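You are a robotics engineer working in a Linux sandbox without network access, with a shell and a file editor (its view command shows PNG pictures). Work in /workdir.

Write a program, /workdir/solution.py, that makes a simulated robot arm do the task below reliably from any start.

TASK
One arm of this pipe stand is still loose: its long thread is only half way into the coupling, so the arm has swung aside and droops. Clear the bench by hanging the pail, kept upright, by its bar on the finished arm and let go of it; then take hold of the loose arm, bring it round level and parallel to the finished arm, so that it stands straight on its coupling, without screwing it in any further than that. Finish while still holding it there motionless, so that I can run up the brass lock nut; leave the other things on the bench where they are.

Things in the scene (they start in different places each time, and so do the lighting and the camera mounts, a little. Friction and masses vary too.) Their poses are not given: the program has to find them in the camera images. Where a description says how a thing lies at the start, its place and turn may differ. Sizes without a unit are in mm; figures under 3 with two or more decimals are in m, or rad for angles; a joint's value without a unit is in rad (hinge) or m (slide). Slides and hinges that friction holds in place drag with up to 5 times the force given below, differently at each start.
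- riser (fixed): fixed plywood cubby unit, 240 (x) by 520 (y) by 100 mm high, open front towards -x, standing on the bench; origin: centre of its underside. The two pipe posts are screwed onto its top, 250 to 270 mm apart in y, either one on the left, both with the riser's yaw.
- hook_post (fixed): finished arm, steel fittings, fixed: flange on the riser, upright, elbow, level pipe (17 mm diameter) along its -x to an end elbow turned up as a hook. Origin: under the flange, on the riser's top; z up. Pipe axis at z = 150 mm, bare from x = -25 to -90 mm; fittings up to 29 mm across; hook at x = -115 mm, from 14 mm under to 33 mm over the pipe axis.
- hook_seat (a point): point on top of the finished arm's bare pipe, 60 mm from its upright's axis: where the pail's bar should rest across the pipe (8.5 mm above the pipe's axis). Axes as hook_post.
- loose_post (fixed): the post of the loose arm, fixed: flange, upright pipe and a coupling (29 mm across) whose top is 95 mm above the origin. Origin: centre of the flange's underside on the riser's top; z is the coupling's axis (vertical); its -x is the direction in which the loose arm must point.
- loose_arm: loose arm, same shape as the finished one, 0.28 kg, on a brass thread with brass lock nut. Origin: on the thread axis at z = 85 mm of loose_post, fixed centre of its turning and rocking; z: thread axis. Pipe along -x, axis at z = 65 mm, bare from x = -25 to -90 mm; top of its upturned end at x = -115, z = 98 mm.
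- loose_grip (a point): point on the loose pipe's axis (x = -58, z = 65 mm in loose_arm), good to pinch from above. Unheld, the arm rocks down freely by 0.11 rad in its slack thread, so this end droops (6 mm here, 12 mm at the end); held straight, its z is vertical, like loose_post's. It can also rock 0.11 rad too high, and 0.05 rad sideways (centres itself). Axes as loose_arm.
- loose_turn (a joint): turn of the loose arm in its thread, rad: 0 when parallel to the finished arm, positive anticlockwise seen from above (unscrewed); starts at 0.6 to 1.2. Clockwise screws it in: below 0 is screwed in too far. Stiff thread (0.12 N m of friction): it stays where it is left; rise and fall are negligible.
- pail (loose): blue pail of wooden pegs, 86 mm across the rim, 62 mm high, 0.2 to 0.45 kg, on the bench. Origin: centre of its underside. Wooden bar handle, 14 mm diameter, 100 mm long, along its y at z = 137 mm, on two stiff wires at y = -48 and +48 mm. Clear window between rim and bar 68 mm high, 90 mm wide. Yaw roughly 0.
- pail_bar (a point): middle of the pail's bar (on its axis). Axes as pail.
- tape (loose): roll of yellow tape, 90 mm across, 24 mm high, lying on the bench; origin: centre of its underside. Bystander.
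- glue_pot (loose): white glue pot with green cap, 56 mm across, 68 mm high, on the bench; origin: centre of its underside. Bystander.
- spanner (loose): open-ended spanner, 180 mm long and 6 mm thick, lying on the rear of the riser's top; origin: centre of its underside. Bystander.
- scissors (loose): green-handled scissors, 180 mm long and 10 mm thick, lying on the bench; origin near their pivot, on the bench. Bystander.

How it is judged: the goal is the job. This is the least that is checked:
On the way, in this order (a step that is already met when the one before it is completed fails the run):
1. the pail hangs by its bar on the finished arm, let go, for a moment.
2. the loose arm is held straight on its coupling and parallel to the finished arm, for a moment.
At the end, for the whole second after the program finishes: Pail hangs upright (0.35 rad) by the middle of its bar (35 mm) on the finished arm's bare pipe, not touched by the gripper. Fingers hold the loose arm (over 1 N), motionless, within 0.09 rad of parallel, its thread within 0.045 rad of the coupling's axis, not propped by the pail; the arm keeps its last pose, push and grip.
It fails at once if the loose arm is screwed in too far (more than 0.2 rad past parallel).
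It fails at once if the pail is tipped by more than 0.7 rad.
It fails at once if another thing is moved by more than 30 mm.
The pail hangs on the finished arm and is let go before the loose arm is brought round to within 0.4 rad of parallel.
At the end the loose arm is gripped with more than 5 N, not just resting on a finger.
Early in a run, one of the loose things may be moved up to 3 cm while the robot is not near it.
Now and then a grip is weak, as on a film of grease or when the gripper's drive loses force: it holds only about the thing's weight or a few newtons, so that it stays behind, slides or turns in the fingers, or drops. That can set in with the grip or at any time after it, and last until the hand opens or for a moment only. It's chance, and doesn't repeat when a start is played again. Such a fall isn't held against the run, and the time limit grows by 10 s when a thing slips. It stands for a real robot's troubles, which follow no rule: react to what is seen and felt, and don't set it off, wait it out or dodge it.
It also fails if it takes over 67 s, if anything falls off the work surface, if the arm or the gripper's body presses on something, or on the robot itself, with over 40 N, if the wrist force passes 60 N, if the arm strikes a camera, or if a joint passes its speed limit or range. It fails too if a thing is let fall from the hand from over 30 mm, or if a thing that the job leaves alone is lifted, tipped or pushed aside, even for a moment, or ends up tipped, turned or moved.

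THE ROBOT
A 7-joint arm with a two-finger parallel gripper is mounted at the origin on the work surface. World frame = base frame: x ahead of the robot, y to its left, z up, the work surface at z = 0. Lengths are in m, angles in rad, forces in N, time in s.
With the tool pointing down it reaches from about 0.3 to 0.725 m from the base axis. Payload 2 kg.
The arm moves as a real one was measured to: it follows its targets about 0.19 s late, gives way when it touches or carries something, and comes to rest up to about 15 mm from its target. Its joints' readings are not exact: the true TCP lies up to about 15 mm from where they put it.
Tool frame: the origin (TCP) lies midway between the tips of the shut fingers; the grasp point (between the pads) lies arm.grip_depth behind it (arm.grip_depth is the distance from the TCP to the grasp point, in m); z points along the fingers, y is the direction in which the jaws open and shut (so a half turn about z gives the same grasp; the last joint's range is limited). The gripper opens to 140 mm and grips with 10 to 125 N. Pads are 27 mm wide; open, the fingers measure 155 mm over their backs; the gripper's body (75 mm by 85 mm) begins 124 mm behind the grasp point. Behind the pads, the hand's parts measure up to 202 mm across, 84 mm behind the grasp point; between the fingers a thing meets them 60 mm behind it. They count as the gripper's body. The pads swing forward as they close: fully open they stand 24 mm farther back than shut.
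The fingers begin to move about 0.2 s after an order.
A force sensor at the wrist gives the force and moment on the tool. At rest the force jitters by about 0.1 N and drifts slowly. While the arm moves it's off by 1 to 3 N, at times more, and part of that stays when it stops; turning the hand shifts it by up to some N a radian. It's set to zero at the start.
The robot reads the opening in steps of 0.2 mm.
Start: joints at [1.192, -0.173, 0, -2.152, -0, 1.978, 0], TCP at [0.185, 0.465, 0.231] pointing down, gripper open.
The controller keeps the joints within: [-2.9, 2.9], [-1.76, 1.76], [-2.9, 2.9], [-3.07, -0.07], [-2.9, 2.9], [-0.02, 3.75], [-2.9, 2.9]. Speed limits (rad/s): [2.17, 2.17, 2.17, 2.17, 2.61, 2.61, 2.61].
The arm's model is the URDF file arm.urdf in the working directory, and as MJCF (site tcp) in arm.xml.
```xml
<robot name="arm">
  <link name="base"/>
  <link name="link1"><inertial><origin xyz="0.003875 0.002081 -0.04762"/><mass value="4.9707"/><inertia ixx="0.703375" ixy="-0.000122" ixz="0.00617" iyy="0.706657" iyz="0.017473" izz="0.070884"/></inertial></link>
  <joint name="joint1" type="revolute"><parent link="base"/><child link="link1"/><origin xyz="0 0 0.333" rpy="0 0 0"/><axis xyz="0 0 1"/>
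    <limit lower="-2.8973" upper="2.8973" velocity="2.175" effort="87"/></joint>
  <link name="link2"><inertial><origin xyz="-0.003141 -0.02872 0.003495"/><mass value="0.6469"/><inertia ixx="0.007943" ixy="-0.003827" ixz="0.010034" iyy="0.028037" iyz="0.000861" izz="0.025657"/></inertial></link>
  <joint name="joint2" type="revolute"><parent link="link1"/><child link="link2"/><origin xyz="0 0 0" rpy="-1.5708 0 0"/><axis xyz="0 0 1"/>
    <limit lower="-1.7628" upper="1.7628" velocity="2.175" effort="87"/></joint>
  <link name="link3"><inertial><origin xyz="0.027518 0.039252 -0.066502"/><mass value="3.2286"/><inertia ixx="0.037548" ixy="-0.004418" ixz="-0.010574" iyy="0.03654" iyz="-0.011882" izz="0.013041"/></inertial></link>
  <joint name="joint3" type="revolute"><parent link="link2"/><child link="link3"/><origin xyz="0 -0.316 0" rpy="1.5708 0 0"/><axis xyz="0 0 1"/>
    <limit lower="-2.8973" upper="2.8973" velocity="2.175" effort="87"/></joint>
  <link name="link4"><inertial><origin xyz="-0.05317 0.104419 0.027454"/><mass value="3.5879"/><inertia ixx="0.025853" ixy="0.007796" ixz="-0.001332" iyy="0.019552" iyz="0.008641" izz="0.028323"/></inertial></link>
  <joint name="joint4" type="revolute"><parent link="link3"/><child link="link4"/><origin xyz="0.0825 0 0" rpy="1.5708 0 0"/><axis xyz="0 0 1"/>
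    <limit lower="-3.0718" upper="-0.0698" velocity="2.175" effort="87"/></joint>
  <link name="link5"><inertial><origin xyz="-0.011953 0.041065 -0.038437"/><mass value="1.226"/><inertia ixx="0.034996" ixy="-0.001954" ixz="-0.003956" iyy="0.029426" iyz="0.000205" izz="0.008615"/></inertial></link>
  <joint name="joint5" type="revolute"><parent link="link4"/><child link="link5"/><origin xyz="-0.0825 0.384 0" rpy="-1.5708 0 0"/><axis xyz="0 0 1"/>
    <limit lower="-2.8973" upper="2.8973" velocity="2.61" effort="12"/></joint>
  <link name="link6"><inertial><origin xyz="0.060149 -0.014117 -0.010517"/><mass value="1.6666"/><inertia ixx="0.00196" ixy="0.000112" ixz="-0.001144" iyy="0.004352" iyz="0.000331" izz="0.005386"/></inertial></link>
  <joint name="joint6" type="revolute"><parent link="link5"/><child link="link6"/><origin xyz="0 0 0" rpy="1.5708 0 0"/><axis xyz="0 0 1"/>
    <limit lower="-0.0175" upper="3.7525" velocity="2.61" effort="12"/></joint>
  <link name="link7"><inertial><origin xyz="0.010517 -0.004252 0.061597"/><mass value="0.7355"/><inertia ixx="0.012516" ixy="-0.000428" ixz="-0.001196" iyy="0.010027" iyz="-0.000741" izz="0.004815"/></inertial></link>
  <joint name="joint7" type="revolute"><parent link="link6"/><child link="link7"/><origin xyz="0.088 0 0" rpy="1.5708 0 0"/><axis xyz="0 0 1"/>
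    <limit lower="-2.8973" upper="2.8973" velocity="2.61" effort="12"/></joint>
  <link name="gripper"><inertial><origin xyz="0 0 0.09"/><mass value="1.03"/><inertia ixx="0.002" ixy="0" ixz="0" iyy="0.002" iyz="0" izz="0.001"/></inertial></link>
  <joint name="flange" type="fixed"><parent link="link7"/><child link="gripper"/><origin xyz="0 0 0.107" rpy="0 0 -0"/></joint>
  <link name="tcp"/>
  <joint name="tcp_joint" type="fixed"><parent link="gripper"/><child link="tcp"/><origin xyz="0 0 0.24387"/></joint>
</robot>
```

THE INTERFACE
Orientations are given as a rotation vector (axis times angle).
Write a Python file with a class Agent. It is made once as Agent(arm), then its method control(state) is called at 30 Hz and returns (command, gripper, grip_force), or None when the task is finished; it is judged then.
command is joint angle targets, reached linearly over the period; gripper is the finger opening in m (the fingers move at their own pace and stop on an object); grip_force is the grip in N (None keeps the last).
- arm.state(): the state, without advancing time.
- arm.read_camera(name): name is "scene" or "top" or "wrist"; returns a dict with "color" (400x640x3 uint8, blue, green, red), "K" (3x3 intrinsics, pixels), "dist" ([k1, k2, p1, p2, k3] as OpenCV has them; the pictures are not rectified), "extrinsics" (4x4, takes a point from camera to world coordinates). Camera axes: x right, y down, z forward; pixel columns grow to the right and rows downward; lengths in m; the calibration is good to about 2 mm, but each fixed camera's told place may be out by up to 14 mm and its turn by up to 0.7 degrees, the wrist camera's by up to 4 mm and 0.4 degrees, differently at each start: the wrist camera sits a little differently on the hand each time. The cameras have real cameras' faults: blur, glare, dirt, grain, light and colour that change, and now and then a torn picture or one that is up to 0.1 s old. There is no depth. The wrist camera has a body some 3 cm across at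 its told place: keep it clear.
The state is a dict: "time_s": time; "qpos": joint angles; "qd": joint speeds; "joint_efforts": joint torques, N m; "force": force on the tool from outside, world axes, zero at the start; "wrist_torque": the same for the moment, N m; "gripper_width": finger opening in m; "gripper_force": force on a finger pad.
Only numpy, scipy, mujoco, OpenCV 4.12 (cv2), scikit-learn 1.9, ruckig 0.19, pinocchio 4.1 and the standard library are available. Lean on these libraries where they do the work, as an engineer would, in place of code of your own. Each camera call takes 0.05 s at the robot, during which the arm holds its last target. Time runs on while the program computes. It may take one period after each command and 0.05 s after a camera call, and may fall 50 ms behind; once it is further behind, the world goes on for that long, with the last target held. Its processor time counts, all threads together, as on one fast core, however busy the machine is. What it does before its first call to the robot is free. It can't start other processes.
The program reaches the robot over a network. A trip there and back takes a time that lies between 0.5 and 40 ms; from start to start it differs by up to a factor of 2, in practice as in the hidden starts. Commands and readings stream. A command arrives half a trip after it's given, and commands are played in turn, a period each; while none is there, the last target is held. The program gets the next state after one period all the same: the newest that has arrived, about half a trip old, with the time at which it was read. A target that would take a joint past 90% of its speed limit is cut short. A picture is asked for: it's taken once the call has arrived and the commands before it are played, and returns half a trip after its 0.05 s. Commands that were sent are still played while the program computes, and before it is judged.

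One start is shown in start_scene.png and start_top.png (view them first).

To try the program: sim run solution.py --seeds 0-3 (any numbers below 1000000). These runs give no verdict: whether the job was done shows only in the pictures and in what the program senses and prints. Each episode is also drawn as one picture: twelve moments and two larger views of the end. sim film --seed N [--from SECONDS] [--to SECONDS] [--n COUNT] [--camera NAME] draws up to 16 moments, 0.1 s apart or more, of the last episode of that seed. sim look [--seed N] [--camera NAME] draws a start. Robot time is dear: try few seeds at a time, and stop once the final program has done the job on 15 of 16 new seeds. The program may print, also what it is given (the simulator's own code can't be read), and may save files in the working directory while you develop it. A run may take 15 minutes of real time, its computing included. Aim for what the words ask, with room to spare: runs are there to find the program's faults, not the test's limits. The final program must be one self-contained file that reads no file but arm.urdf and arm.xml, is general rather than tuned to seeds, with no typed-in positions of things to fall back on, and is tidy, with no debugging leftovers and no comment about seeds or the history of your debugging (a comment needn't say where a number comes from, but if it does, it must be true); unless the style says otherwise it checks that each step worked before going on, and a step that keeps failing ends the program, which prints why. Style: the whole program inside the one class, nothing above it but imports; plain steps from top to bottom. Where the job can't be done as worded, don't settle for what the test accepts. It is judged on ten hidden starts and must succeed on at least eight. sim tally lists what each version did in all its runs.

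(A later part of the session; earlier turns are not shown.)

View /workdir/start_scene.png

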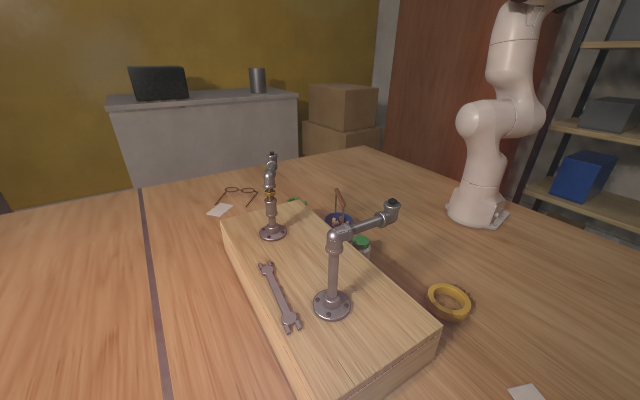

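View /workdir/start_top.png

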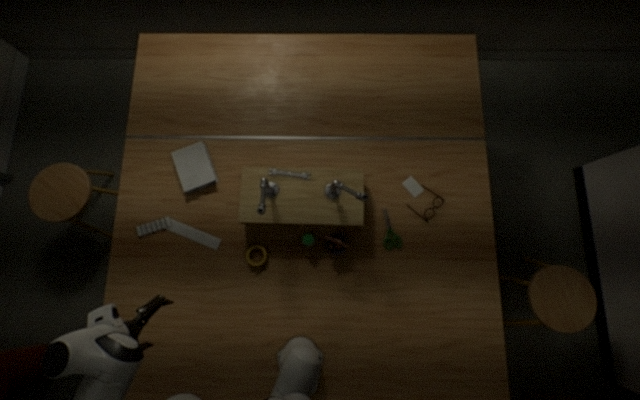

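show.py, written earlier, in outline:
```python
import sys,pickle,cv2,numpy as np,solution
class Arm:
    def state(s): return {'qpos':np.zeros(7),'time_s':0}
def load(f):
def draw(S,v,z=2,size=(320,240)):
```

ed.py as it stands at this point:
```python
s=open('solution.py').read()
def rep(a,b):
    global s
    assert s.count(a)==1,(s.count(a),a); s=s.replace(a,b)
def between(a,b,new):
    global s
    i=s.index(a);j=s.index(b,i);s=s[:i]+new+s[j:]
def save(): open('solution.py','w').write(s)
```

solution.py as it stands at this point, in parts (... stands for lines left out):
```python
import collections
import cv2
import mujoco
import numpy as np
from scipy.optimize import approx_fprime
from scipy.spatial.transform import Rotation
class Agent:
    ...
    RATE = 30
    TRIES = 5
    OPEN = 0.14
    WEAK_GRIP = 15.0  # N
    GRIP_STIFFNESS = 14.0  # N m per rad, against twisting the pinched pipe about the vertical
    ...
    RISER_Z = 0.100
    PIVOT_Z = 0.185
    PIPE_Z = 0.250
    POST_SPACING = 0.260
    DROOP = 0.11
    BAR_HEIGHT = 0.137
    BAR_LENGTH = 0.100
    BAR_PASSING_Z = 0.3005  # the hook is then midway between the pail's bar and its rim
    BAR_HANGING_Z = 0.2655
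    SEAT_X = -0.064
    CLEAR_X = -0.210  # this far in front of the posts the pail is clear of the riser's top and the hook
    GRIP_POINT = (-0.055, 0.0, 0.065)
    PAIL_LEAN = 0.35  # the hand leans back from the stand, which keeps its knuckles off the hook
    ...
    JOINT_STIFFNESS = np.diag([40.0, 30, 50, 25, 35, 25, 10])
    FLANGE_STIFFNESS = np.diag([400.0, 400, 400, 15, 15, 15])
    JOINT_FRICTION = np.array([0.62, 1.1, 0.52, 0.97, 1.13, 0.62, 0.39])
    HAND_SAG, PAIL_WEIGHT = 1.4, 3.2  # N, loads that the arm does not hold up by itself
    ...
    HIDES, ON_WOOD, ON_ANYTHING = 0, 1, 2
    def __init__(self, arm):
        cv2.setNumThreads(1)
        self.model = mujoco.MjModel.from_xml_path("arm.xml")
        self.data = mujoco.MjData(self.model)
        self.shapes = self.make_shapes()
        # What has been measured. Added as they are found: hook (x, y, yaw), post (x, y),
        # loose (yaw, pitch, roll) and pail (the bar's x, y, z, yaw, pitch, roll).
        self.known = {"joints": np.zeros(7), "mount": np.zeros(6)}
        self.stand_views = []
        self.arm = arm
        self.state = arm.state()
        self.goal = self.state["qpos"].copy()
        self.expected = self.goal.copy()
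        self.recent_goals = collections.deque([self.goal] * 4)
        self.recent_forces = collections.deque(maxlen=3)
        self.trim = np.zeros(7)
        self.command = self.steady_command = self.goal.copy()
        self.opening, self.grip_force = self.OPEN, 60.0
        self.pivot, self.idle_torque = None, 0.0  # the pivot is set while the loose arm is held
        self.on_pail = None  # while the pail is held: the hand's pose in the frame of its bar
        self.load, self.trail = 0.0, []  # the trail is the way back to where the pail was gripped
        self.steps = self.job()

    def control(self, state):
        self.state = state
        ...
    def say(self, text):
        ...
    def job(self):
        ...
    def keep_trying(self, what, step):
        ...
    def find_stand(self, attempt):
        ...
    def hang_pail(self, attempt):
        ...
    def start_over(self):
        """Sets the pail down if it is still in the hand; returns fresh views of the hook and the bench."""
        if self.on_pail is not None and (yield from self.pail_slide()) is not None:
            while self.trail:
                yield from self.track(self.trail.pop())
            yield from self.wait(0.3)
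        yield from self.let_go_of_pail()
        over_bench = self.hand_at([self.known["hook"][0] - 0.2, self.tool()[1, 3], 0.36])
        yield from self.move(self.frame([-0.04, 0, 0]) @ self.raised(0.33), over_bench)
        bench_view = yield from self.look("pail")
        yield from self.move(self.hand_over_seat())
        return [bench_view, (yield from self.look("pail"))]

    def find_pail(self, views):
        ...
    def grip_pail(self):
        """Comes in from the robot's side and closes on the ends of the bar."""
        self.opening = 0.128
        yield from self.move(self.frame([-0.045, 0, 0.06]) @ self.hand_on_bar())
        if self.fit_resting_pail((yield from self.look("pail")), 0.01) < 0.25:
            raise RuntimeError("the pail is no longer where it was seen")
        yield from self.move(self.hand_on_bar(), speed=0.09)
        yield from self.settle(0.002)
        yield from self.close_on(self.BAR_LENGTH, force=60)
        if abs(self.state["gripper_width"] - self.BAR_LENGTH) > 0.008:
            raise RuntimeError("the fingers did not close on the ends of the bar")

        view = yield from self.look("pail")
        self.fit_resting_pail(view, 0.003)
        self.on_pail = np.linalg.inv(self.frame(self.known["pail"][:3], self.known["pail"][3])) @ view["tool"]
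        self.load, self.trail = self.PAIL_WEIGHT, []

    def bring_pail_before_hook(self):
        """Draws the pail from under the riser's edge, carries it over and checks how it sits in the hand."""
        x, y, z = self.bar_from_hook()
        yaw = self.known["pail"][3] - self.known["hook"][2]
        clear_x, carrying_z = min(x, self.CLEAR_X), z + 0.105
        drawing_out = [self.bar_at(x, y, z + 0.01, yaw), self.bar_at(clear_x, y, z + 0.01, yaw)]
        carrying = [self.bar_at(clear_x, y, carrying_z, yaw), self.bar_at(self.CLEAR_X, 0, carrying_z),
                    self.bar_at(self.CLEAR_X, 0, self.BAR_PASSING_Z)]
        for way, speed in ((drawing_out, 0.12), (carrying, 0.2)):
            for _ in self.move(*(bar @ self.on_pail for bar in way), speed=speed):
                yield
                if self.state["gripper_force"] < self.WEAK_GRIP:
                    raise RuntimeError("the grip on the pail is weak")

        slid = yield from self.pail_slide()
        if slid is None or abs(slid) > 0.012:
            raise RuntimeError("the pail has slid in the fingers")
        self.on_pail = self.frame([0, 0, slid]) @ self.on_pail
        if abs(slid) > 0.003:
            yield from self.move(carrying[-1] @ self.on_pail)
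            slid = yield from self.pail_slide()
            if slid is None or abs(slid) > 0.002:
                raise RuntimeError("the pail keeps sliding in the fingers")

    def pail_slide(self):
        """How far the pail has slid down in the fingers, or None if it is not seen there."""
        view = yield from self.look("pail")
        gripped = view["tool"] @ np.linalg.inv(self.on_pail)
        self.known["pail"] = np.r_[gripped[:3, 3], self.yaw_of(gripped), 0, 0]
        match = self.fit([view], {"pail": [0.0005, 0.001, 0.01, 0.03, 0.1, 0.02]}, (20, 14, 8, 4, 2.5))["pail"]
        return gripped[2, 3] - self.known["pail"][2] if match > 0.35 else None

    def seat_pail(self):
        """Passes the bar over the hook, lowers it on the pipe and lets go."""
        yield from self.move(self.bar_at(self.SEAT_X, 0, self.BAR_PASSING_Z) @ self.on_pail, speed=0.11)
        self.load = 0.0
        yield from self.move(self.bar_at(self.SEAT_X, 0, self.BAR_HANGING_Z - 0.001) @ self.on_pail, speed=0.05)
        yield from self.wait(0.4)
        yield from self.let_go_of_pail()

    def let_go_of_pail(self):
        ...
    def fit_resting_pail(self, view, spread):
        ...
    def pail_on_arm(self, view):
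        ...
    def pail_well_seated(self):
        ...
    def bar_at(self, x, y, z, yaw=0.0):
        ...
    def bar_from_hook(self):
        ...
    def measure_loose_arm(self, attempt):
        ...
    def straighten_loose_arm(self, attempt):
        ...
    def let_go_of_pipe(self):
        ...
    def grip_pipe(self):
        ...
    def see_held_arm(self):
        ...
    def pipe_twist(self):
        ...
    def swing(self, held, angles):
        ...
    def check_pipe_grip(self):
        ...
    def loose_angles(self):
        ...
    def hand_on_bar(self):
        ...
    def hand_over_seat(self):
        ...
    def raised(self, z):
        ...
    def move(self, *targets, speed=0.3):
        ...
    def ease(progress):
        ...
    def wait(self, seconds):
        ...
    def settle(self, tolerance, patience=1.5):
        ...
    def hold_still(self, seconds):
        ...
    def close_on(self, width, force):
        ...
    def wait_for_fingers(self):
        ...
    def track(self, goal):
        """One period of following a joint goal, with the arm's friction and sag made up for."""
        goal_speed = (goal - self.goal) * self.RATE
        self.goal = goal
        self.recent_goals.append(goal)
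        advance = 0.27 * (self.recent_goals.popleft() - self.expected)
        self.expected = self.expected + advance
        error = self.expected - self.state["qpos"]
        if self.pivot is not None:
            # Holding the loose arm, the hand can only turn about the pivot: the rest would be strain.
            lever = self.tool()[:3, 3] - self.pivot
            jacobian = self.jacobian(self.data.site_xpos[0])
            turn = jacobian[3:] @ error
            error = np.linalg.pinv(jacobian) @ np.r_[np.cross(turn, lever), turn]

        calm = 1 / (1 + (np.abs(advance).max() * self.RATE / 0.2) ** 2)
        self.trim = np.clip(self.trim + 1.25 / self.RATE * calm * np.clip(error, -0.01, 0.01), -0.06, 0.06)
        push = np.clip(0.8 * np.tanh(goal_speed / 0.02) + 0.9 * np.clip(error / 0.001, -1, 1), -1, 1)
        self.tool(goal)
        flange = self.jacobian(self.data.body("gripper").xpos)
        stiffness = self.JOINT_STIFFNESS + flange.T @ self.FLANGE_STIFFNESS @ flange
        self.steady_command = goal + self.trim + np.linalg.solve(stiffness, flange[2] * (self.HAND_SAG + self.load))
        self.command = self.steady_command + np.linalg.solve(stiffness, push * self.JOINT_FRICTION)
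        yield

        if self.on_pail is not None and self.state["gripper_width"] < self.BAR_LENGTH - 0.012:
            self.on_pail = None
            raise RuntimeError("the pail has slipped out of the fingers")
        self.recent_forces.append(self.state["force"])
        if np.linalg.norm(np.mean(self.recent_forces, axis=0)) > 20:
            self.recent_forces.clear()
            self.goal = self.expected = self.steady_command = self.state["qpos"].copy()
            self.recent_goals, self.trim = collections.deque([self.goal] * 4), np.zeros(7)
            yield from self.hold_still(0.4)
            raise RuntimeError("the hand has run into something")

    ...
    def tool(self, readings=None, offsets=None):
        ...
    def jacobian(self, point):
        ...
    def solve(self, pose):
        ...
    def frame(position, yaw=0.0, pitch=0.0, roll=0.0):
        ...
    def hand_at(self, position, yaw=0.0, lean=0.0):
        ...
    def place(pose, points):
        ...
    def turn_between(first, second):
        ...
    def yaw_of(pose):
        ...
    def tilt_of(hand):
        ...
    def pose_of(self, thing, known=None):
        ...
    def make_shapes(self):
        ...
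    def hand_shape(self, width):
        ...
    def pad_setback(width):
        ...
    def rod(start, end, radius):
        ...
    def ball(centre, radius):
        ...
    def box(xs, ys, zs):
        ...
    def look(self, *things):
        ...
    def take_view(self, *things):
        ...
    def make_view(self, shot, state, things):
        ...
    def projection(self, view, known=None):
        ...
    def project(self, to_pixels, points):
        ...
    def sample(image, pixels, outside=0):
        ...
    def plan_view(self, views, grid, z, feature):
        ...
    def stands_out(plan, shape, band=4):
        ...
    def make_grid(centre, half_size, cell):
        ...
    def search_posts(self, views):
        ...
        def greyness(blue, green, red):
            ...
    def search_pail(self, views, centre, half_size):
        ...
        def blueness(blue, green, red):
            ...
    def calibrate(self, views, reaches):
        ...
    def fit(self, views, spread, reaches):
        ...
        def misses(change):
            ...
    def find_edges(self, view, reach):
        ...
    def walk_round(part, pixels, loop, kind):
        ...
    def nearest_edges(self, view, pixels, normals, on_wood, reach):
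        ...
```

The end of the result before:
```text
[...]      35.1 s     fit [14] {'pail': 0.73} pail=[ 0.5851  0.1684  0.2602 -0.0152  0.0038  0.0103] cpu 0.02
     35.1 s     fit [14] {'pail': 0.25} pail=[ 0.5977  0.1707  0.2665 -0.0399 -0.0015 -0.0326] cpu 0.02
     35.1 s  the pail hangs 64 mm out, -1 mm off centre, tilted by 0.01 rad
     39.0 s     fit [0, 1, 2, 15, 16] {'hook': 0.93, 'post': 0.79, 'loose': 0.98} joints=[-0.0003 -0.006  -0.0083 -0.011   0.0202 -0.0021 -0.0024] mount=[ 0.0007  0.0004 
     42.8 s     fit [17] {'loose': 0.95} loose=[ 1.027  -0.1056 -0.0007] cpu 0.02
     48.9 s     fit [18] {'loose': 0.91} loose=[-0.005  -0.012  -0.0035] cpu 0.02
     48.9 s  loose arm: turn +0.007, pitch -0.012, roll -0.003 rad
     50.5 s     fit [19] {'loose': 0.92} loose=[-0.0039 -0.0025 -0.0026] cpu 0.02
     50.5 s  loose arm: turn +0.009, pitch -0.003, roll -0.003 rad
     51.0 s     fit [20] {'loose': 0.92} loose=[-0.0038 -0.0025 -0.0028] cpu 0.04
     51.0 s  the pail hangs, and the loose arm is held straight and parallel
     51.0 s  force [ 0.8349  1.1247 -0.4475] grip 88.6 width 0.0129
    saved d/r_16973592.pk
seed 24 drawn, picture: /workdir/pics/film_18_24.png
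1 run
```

```bash
cd /workdir; cat > t7.py <<'E'
from show import *
import glob
np.set_printoptions(precision=3,suppress=True,linewidth=220)
rng=np.random.default_rng(0);T=[];R={}
for f in sorted(glob.glob('d/r_*.pk'))[3:]:
  D,S,vs=load(f)
  for i,(sh,*_) in enumerate(D['shots']):
    g=cv2.GaussianBlur(sh['color'].astype(np.float32).mean(2),(5,1),0);gx=np.diff(g,axis=1);d=np.abs(np.diff(gx,axis=0)).mean(1)
    T.append(((d[2:-2]/(.5*(d[:-4]+d[4:]))).max(),f,i))
  for ids,sp,re,k0,k1 in D['fits']:
    if len(ids)>1 or len(sp)>1:continue
    n=list(sp)[0];sh,st,th,_=D['shots'][ids[0]];S.known=dict(k0);m0=S.fit([vs[ids[0]]],sp,re)[n];ref=S.known[n].copy()
    if m0<.45:continue
    P=np.vstack([x[4] for x in S.find_edges(vs[ids[0]],2.5) if x[0]==n])
    for k in range(3):
        c=P[rng.integers(len(P))]*.5+.5*P.mean(0);yy,xx=np.mgrid[:400,:640];a=(.8*np.exp(-(np.hypot(xx-c[0],yy-c[1])/30)**3))[...,None]
        im=sh['color'].astype(np.float32);im=(im*(1-a)+a*(.3*cv2.GaussianBlur(im,(0,0),10)+.7*im.mean())+a*rng.normal(0,2,im.shape)).clip(0,255).astype(np.uint8)
        S.known=dict(k0);m=S.fit([S.make_view({**sh,'color':im},st,th)],sp,re)[n]
        R.setdefault((n,re,st['gripper_force']>1),[]).append(np.r_[m0,m,abs(S.known[n]-ref)[:4]])
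for k,r in R.items():r=np.array(r);print(k,len(r),'match',r[:,0].min().round(2),np.percentile(r[:,1],[0,10,50]),'err90',np.percentile(r[:,2:],90,axis=0),'max',r[:,2:].max(0))
T.sort(reverse=True);print(T[:8],len(T))
ims=[pickle.load(open(f,'rb'))['shots'][i][0]['color'] for _,f,i in T[:6]]
D,S,vs=load('d/r_16973592.pk');o=[]
for i in(5,13,14):
    S.known=max([x for x in D['fits'] if x[0]==[i]][:4][-1:],key=len)[4];o.append(draw(S,vs[i],2.5,(256,160)))
sheet(ims+o,3)
E
python3 t7.py
```

View /workdir/m.png

```text
('pail', (8, 5, 3, 2.5), False) 90 match 0.48 [0.496 0.617 0.749] err90 [0.    0.    0.    0.013] max [0.003 0.001 0.    0.09 ]
('pail', (8, 5, 3, 2.5), True) 45 match 0.5 [0.5   0.518 0.678] err90 [0.    0.    0.    0.002] max [0.    0.001 0.    0.006]
('pail', (14, 8, 4, 2.5), True) 18 match 0.68 [0.8   0.813 0.921] err90 [0.001 0.001 0.001 0.01 ] max [0.001 0.001 0.001 0.012]
('pail', (14, 10, 6, 3, 2.5), False) 27 match 0.64 [0.629 0.665 0.724] err90 [0.    0.    0.001 0.004] max [0.    0.    0.001 0.006]
('loose', (12, 8, 4, 2.5), True) 156 match 0.67 [0.619 0.796 0.888] err90 [0.003 0.001 0.004] max [0.012 0.002 0.013]
('loose', (12, 8, 4, 2.5), False) 18 match 0.92 [0.866 0.892 0.937] err90 [0.001 0.003 0.   ] max [0.001 0.004 0.001]
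('pail', (20, 14, 8, 4, 2.5), False) 6 match 0.5 [0.512 0.514 0.564] err90 [0.    0.001 0.    0.011] max [0.    0.001 0.    0.013]
('pail', (20, 14, 8, 4, 2.5), True) 21 match 0.5 [0.467 0.504 0.757] err90 [0.    0.    0.    0.004] max [0.    0.001 0.    0.017]
('loose', (16, 10, 5, 2.5), False) 3 match 0.78 [0.729 0.732 0.744] err90 [0.003 0.002 0.001] max [0.004 0.003 0.002]
('pail', (12, 8, 4, 2.5), False) 21 match 0.61 [0.486 0.581 0.64 ] err90 [0.    0.001 0.001 0.008] max [0.002 0.001 0.001 0.102]
[(np.float32(1.9637724), 'd/r_16973592.pk', 14), (np.float32(1.8981601), 'd/r_16973592.pk', 7), (np.float32(1.8141675), 'd/r_16973592.pk', 8), (np.float32(1.7191904), 'd/r_16973592.pk', 9), (np.float32(1.7177433), 'd/r_16973592.pk', 13), (np.float32(1.7154468), 'd/r_15972144.pk', 14), (np.float32(1.6185514), 'd/r_16973592.pk', 6), (np.float32(1.6027313), 'd/r_16973592.pk', 3)] 203
```

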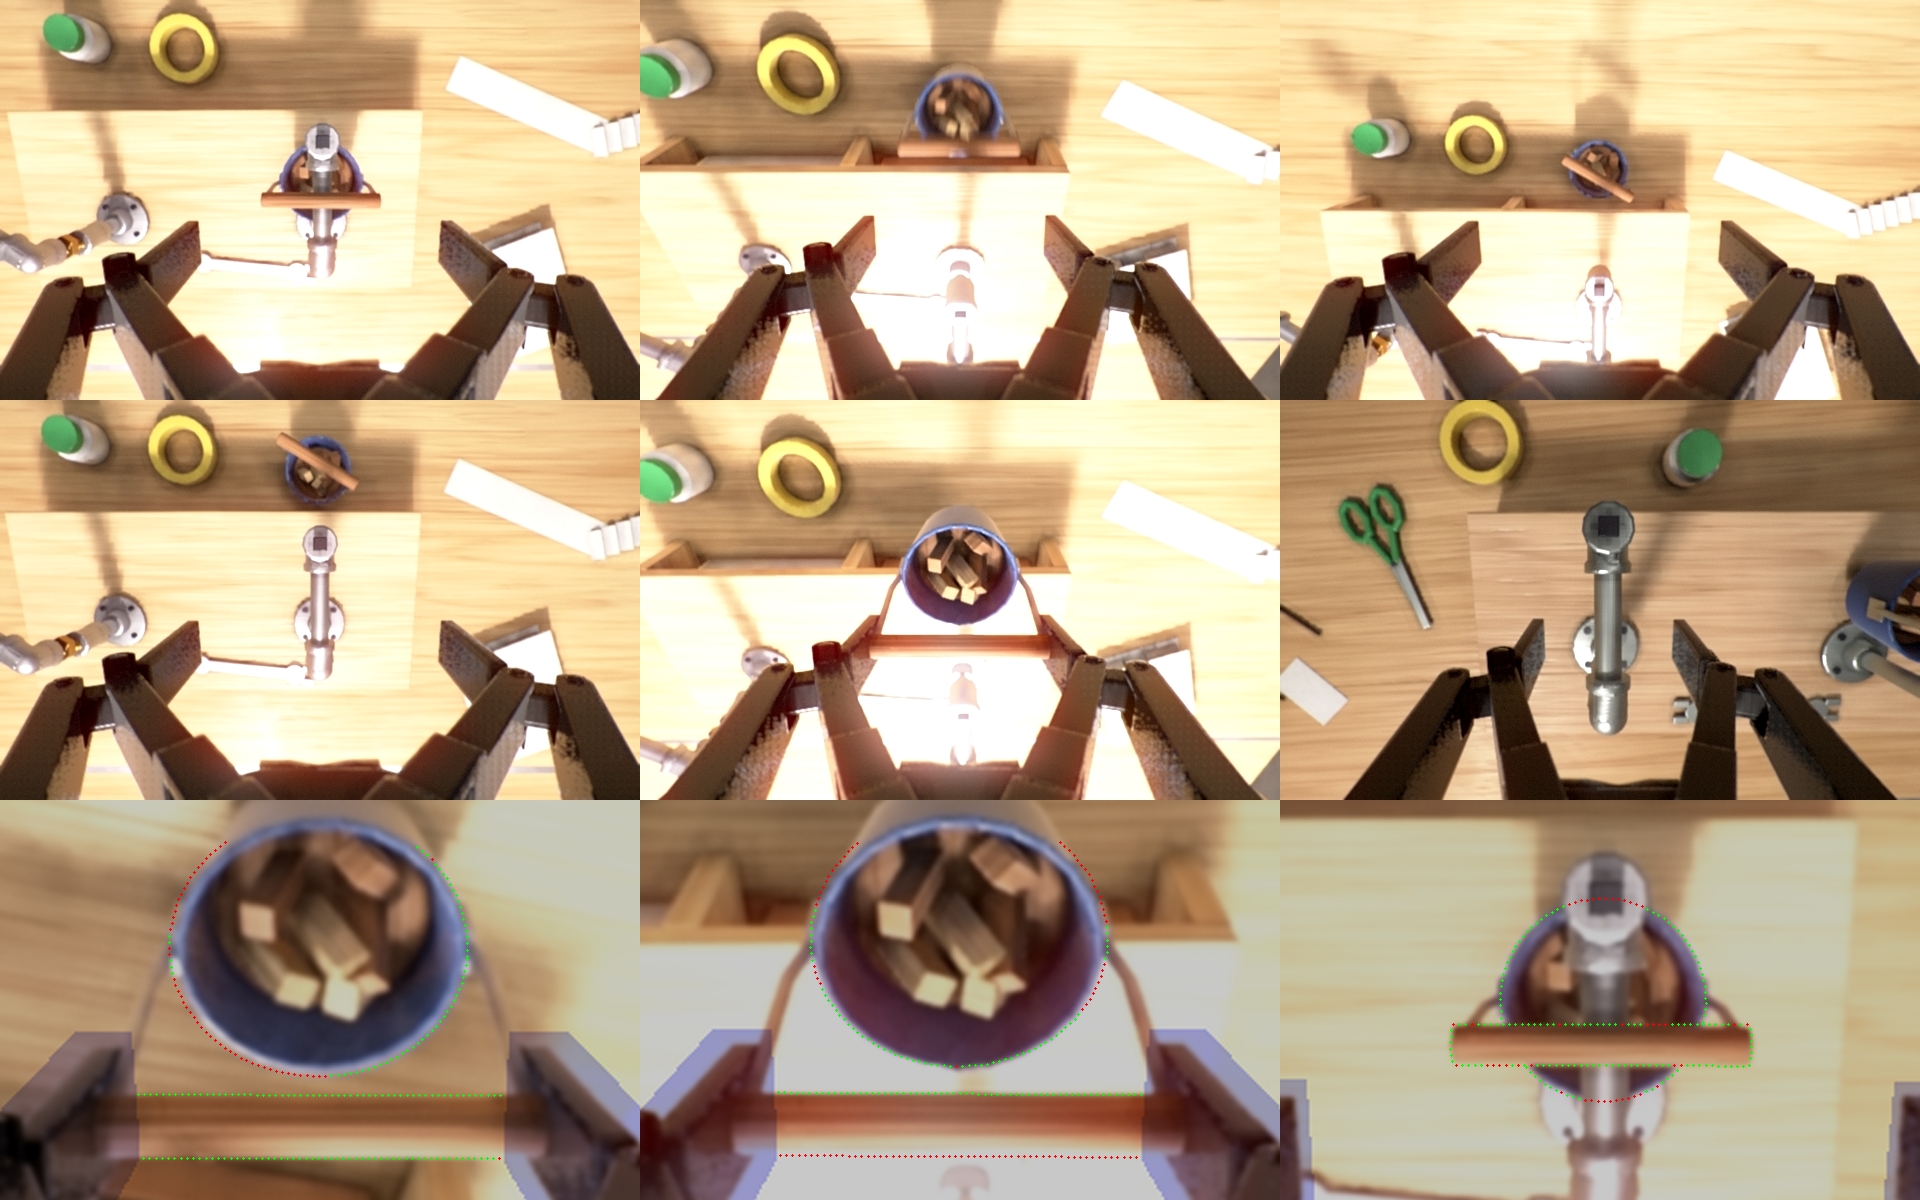

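```bash
cd /workdir; python3 - <<'E'
from ed import *
between("        if self.on_pail is not None and (yield","        yield from self.let_go_of_pail()\n        over_bench",'''        self.on_pail = None
        yield from self.wait(0.4)
        while self.trail and self.feels_bar():
            yield from self.track(self.trail.pop())
        yield from self.wait(0.3)
''')
rep('        if abs(self.state["gripper_width"] - self.BAR_LENGTH) > 0.008:\n','        self.trail = []\n        if not self.feels_bar():\n')
rep("        self.load, self.trail = self.PAIL_WEIGHT, []\n","        self.load = self.PAIL_WEIGHT\n")
rep('self.on_pail is not None and self.state["gripper_width"] < self.BAR_LENGTH - 0.012:\n            self.on_pail = None\n','self.on_pail is not None and not self.feels_bar():\n')
rep("slid is None or abs(slid) > 0.012","abs(slid) > 0.012")
rep("""            slid = yield from self.pail_slide()
            if slid is None or abs(slid) > 0.002:""","""            if abs((yield from self.pail_slide())) > 0.002:""")
rep("How far the pail has slid down in the fingers, or None if it is not seen there.","How far the pail is seen to have slid down in the fingers; zero if the picture does not tell.")
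rep("if match > 0.35 else None","if match > 0.3 else 0.0")
rep("    def seat_pail(",'''    def feels_bar(self):
        return self.opening == 0 and abs(self.state["gripper_width"] - self.BAR_LENGTH) < 0.01

    def seat_pail(''')
rep("returns fresh views of the hook and the bench","returns fresh views of the bench and the hook")
save()
E
sed -n '345,440p' solution.py; awk 'length>120' solution.py; sim run solution.py --seeds 1000-1007
```

```text
            raise RuntimeError("the bare pipe is not between the fingers")
        if self.state["gripper_force"] < self.WEAK_GRIP:
            raise RuntimeError("the grip is weak")

    def loose_angles(self):
        return self.known["loose"] - [self.known["hook"][2], 0, 0]

    def hand_on_bar(self):
        """The pose that puts the pads on the ends of the pail's bar."""
        hand = self.hand_at(self.known["pail"][:3], self.known["pail"][3], self.PAIL_LEAN)
        return hand @ self.frame([0, 0, 0.022 + self.pad_setback(self.BAR_LENGTH)])

    def hand_over_seat(self):
        return self.hand_at(self.bar_at(self.SEAT_X, 0, 0.335)[:3, 3], self.known["hook"][2])

    def raised(self, z):
        hand = self.tool()
        hand[2, 3] = max(hand[2, 3], z)
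        return hand

    # ------------------------------------------------------------------ moving

    def move(self, *targets, speed=0.3):
        """Moves the hand in straight lines through the targets, rounding the corners a little."""
        start = self.tool(self.goal)
        legs, end = [], 0.0
        for before, after in zip((start, *targets), targets):
            shift, turn = after[:3, 3] - before[:3, 3], self.turn_between(before, after)
            seconds = 0.4 + max(np.linalg.norm(shift) / speed, np.linalg.norm(turn) / 0.9)
            legs.append((max(end - 0.3, 0), seconds, shift, turn))
            end = legs[-1][0] + seconds
        for time in np.arange(1, end * self.RATE + 1) / self.RATE:
            pose = start.copy()
            for begin, seconds, shift, turn in legs:
                share = self.ease((time - begin) / seconds)
                pose[:3, 3] += share * shift
                pose[:3, :3] = Rotation.from_rotvec(share * turn).as_matrix() @ pose[:3, :3]
            self.trail.append(self.solve(pose))
            yield from self.track(self.trail[-1])

    @staticmethod
    def ease(progress):
        u = np.clip(progress, 0, 1)
        return 10 * u**3 - 15 * u**4 + 6 * u**5

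    def wait(self, seconds):
        for _ in range(round(seconds * self.RATE)):
            yield from self.track(self.goal)

    def settle(self, tolerance, patience=1.5):
        """Waits until the hand is slow and close to its goal."""
        for _ in range(round(patience * self.RATE)):
            yield from self.track(self.goal)
            error = np.linalg.norm(self.tool()[:3, 3] - self.tool(self.goal)[:3, 3])
            if error < tolerance and np.abs(self.state["qd"]).max() < 0.015:
                return

    def hold_still(self, seconds):
        """Keeps a constant target, at which the joints' friction holds the arm at rest."""
        self.command = self.steady_command
        for _ in range(round(seconds * self.RATE)):
            yield

    def close_on(self, width, force):
        """Closes the fingers on a thing of this width, gently over the last millimetres."""
        self.grip_force = force
        for self.opening in np.r_[[width + 0.01] * 5, np.linspace(width + 0.01, width - 0.006, 10)]:
            yield from self.track(self.goal)
        self.opening = 0.0
        yield from self.wait_for_fingers()

    def wait_for_fingers(self):
        widths = collections.deque(maxlen=5)
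        yield from self.wait(0.3)
        for _ in range(2 * self.RATE):
            yield from self.track(self.goal)
            widths.append(self.state["gripper_width"])
            if len(widths) == widths.maxlen and np.ptp(widths) < 0.0005:
                return

    def track(self, goal):
        """One period of following a joint goal, with the arm's friction and sag made up for."""
        goal_speed = (goal - self.goal) * self.RATE
        self.goal = goal
        self.recent_goals.append(goal)
        advance = 0.27 * (self.recent_goals.popleft() - self.expected)
        self.expected = self.expected + advance
        error = self.expected - self.state["qpos"]
        if self.pivot is not None:
            # Holding the loose arm, the hand can only turn about the pivot: the rest would be strain.
            lever = self.tool()[:3, 3] - self.pivot
            jacobian = self.jacobian(self.data.site_xpos[0])
            turn = jacobian[3:] @ error
            error = np.linalg.pinv(jacobian) @ np.r_[np.cross(turn, lever), turn]

        calm = 1 / (1 + (np.abs(advance).max() * self.RATE / 0.2) ** 2)
seed 1000: ran (39.72 s, 0.44 s of it while the program computed)
  peaks (forces smoothed over 0.04 s; joint_speed as a share of its limit): {'wrist_N': 4.51, 'joint_speed': 0.66}
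  printed:
      6.8 s  stand found, the loose arm is turned by 0.64 rad
     23.8 s  the pail hangs 65 mm out, +0 mm off centre, tilted by 0.00 rad
     36.3 s  loose arm: turn +0.013, pitch -0.011, roll -0.005 rad
     37.8 s  loose arm: turn +0.017, pitch -0.003, roll -0.007 rad
     38.4 s  the pail hangs, and the loose arm is held straight and parallel
seed 1001: ran (37.51 s, 0.42 s of it while the program computed)
  peaks (forces smoothed over 0.04 s; joint_speed as a share of its limit): {'wrist_N': 4.2, 'joint_speed': 0.71}
  printed:
      6.7 s  stand found, the loose arm is turned by 0.82 rad
     21.4 s  the pail hangs 66 mm out, -0 mm off centre, tilted by 0.00 rad
     34.1 s  loose arm: turn +0.019, pitch -0.009, roll -0.015 rad
     35.6 s  loose arm: turn +0.019, pitch -0.001, roll -0.004 rad
     36.2 s  the pail hangs, and the loose arm is held straight and parallel
seed 1002: ran (39.48 s, 0.42 s of it while the program computed)
  peaks (forces smoothed over 0.04 s; joint_speed as a share of its limit): {'wrist_N': 4.49, 'joint_speed': 0.69}
  printed:
      6.4 s  stand found, the loose arm is turned by 0.96 rad
     22.7 s  the pail hangs 62 mm out, -1 mm off centre, tilted by 0.02 rad
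     36.0 s  loose arm: turn +0.013, pitch -0.011, roll -0.007 rad
     37.6 s  loose arm: turn +0.013, pitch -0.001, roll -0.003 rad
     38.2 s  the pail hangs, and the loose arm is held straight and parallel
seed 1003: ran (38.78 s, 0.43 s of it while the program computed)
  peaks (forces smoothed over 0.04 s; joint_speed as a share of its limit): {'wrist_N': 5.17, 'joint_speed': 0.78}
  printed:
      6.6 s  stand found, the loose arm is turned by 1.16 rad
     22.7 s  the pail hangs 63 mm out, +2 mm off centre, tilted by 0.02 rad
     36.9 s  loose arm: turn +0.010, pitch -0.008, roll -0.002 rad
     37.5 s  the pail hangs, and the loose arm is held straight and parallel
seed 1004: ran (51.15 s, 0.94 s of it while the program computed)
  peaks (forces smoothed over 0.04 s; joint_speed as a share of its limit): {'wrist_N': 8.56, 'joint_speed': 0.67}
  printed:
      8.3 s  finding the stand: the posts do not match their models
     14.4 s  finding the stand: the posts do not match their models
     20.8 s  stand found, the loose arm is turned by 0.80 rad
     35.3 s  the pail hangs 62 mm out, -3 mm off centre, tilted by 0.04 rad
     47.7 s  loose arm: turn +0.009, pitch -0.016, roll -0.009 rad
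     49.3 s  loose arm: turn +0.005, pitch +0.001, roll -0.003 rad
     49.8 s  the pail hangs, and the loose arm is held straight and parallel
seed 1005: ran (47.22 s, 0.67 s of it while the program computed)
  peaks (forces smoothed over 0.04 s; joint_speed as a share of its limit): {'wrist_N': 9.04, 'joint_speed': 0.74}
  printed:
      8.5 s  finding the stand: the posts do not match their models
     14.6 s  stand found, the loose arm is turned by 0.91 rad
     31.0 s  the pail hangs 64 mm out, -0 mm off centre, tilted by 0.01 rad
     43.8 s  loose arm: turn +0.011, pitch -0.012, roll -0.007 rad
     45.3 s  loose arm: turn +0.011, pitch -0.001, roll -0.001 rad
     45.9 s  the pail hangs, and the loose arm is held straight and parallel
seed 1006: ran (38.88 s, 0.61 s of it while the program computed)
  peaks (forces smoothed over 0.04 s; joint_speed as a share of its limit): {'wrist_N': 4.34, 'joint_speed': 0.62}
  printed:
      6.8 s  stand found, the loose arm is turned by 0.89 rad
     22.1 s  the pail hangs 66 mm out, +1 mm off centre, tilted by 0.01 rad
     35.4 s  loose arm: turn +0.001, pitch -0.011, roll -0.005 rad
     37.0 s  loose arm: turn +0.003, pitch -0.003, roll -0.006 rad
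     37.6 s  the pail hangs, and the loose arm is held straight and parallel
seed 1007: ran (39.13 s, 0.53 s of it while the program computed)
  peaks (forces smoothed over 0.04 s; joint_speed as a share of its limit): {'wrist_N': 5.19, 'joint_speed': 0.67}
  printed:
      6.8 s  stand found, the loose arm is turned by 1.07 rad
     22.2 s  the pail hangs 66 mm out, -1 mm off centre, tilted by 0.01 rad
     35.6 s  loose arm: turn +0.004, pitch -0.013, roll -0.011 rad
     37.2 s  loose arm: turn +0.006, pitch -0.001, roll -0.005 rad
     37.8 s  the pail hangs, and the loose arm is held straight and parallel
seed 1000 drawn, picture: /workdir/pics/film_26_1000.png
seed 1001 drawn, picture: /workdir/pics/film_26_1001.png
seed 1002 drawn, picture: /workdir/pics/film_26_1002.png
seed 1003 drawn, picture: /workdir/pics/film_26_1003.png
seed 1004 drawn, picture: /workdir/pics/film_26_1004.png
seed 1005 drawn, picture: /workdir/pics/film_26_1005.png
seed 1006 drawn, picture: /workdir/pics/film_26_1006.png
seed 1007 drawn, picture: /workdir/pics/film_26_1007.png
8 run
```

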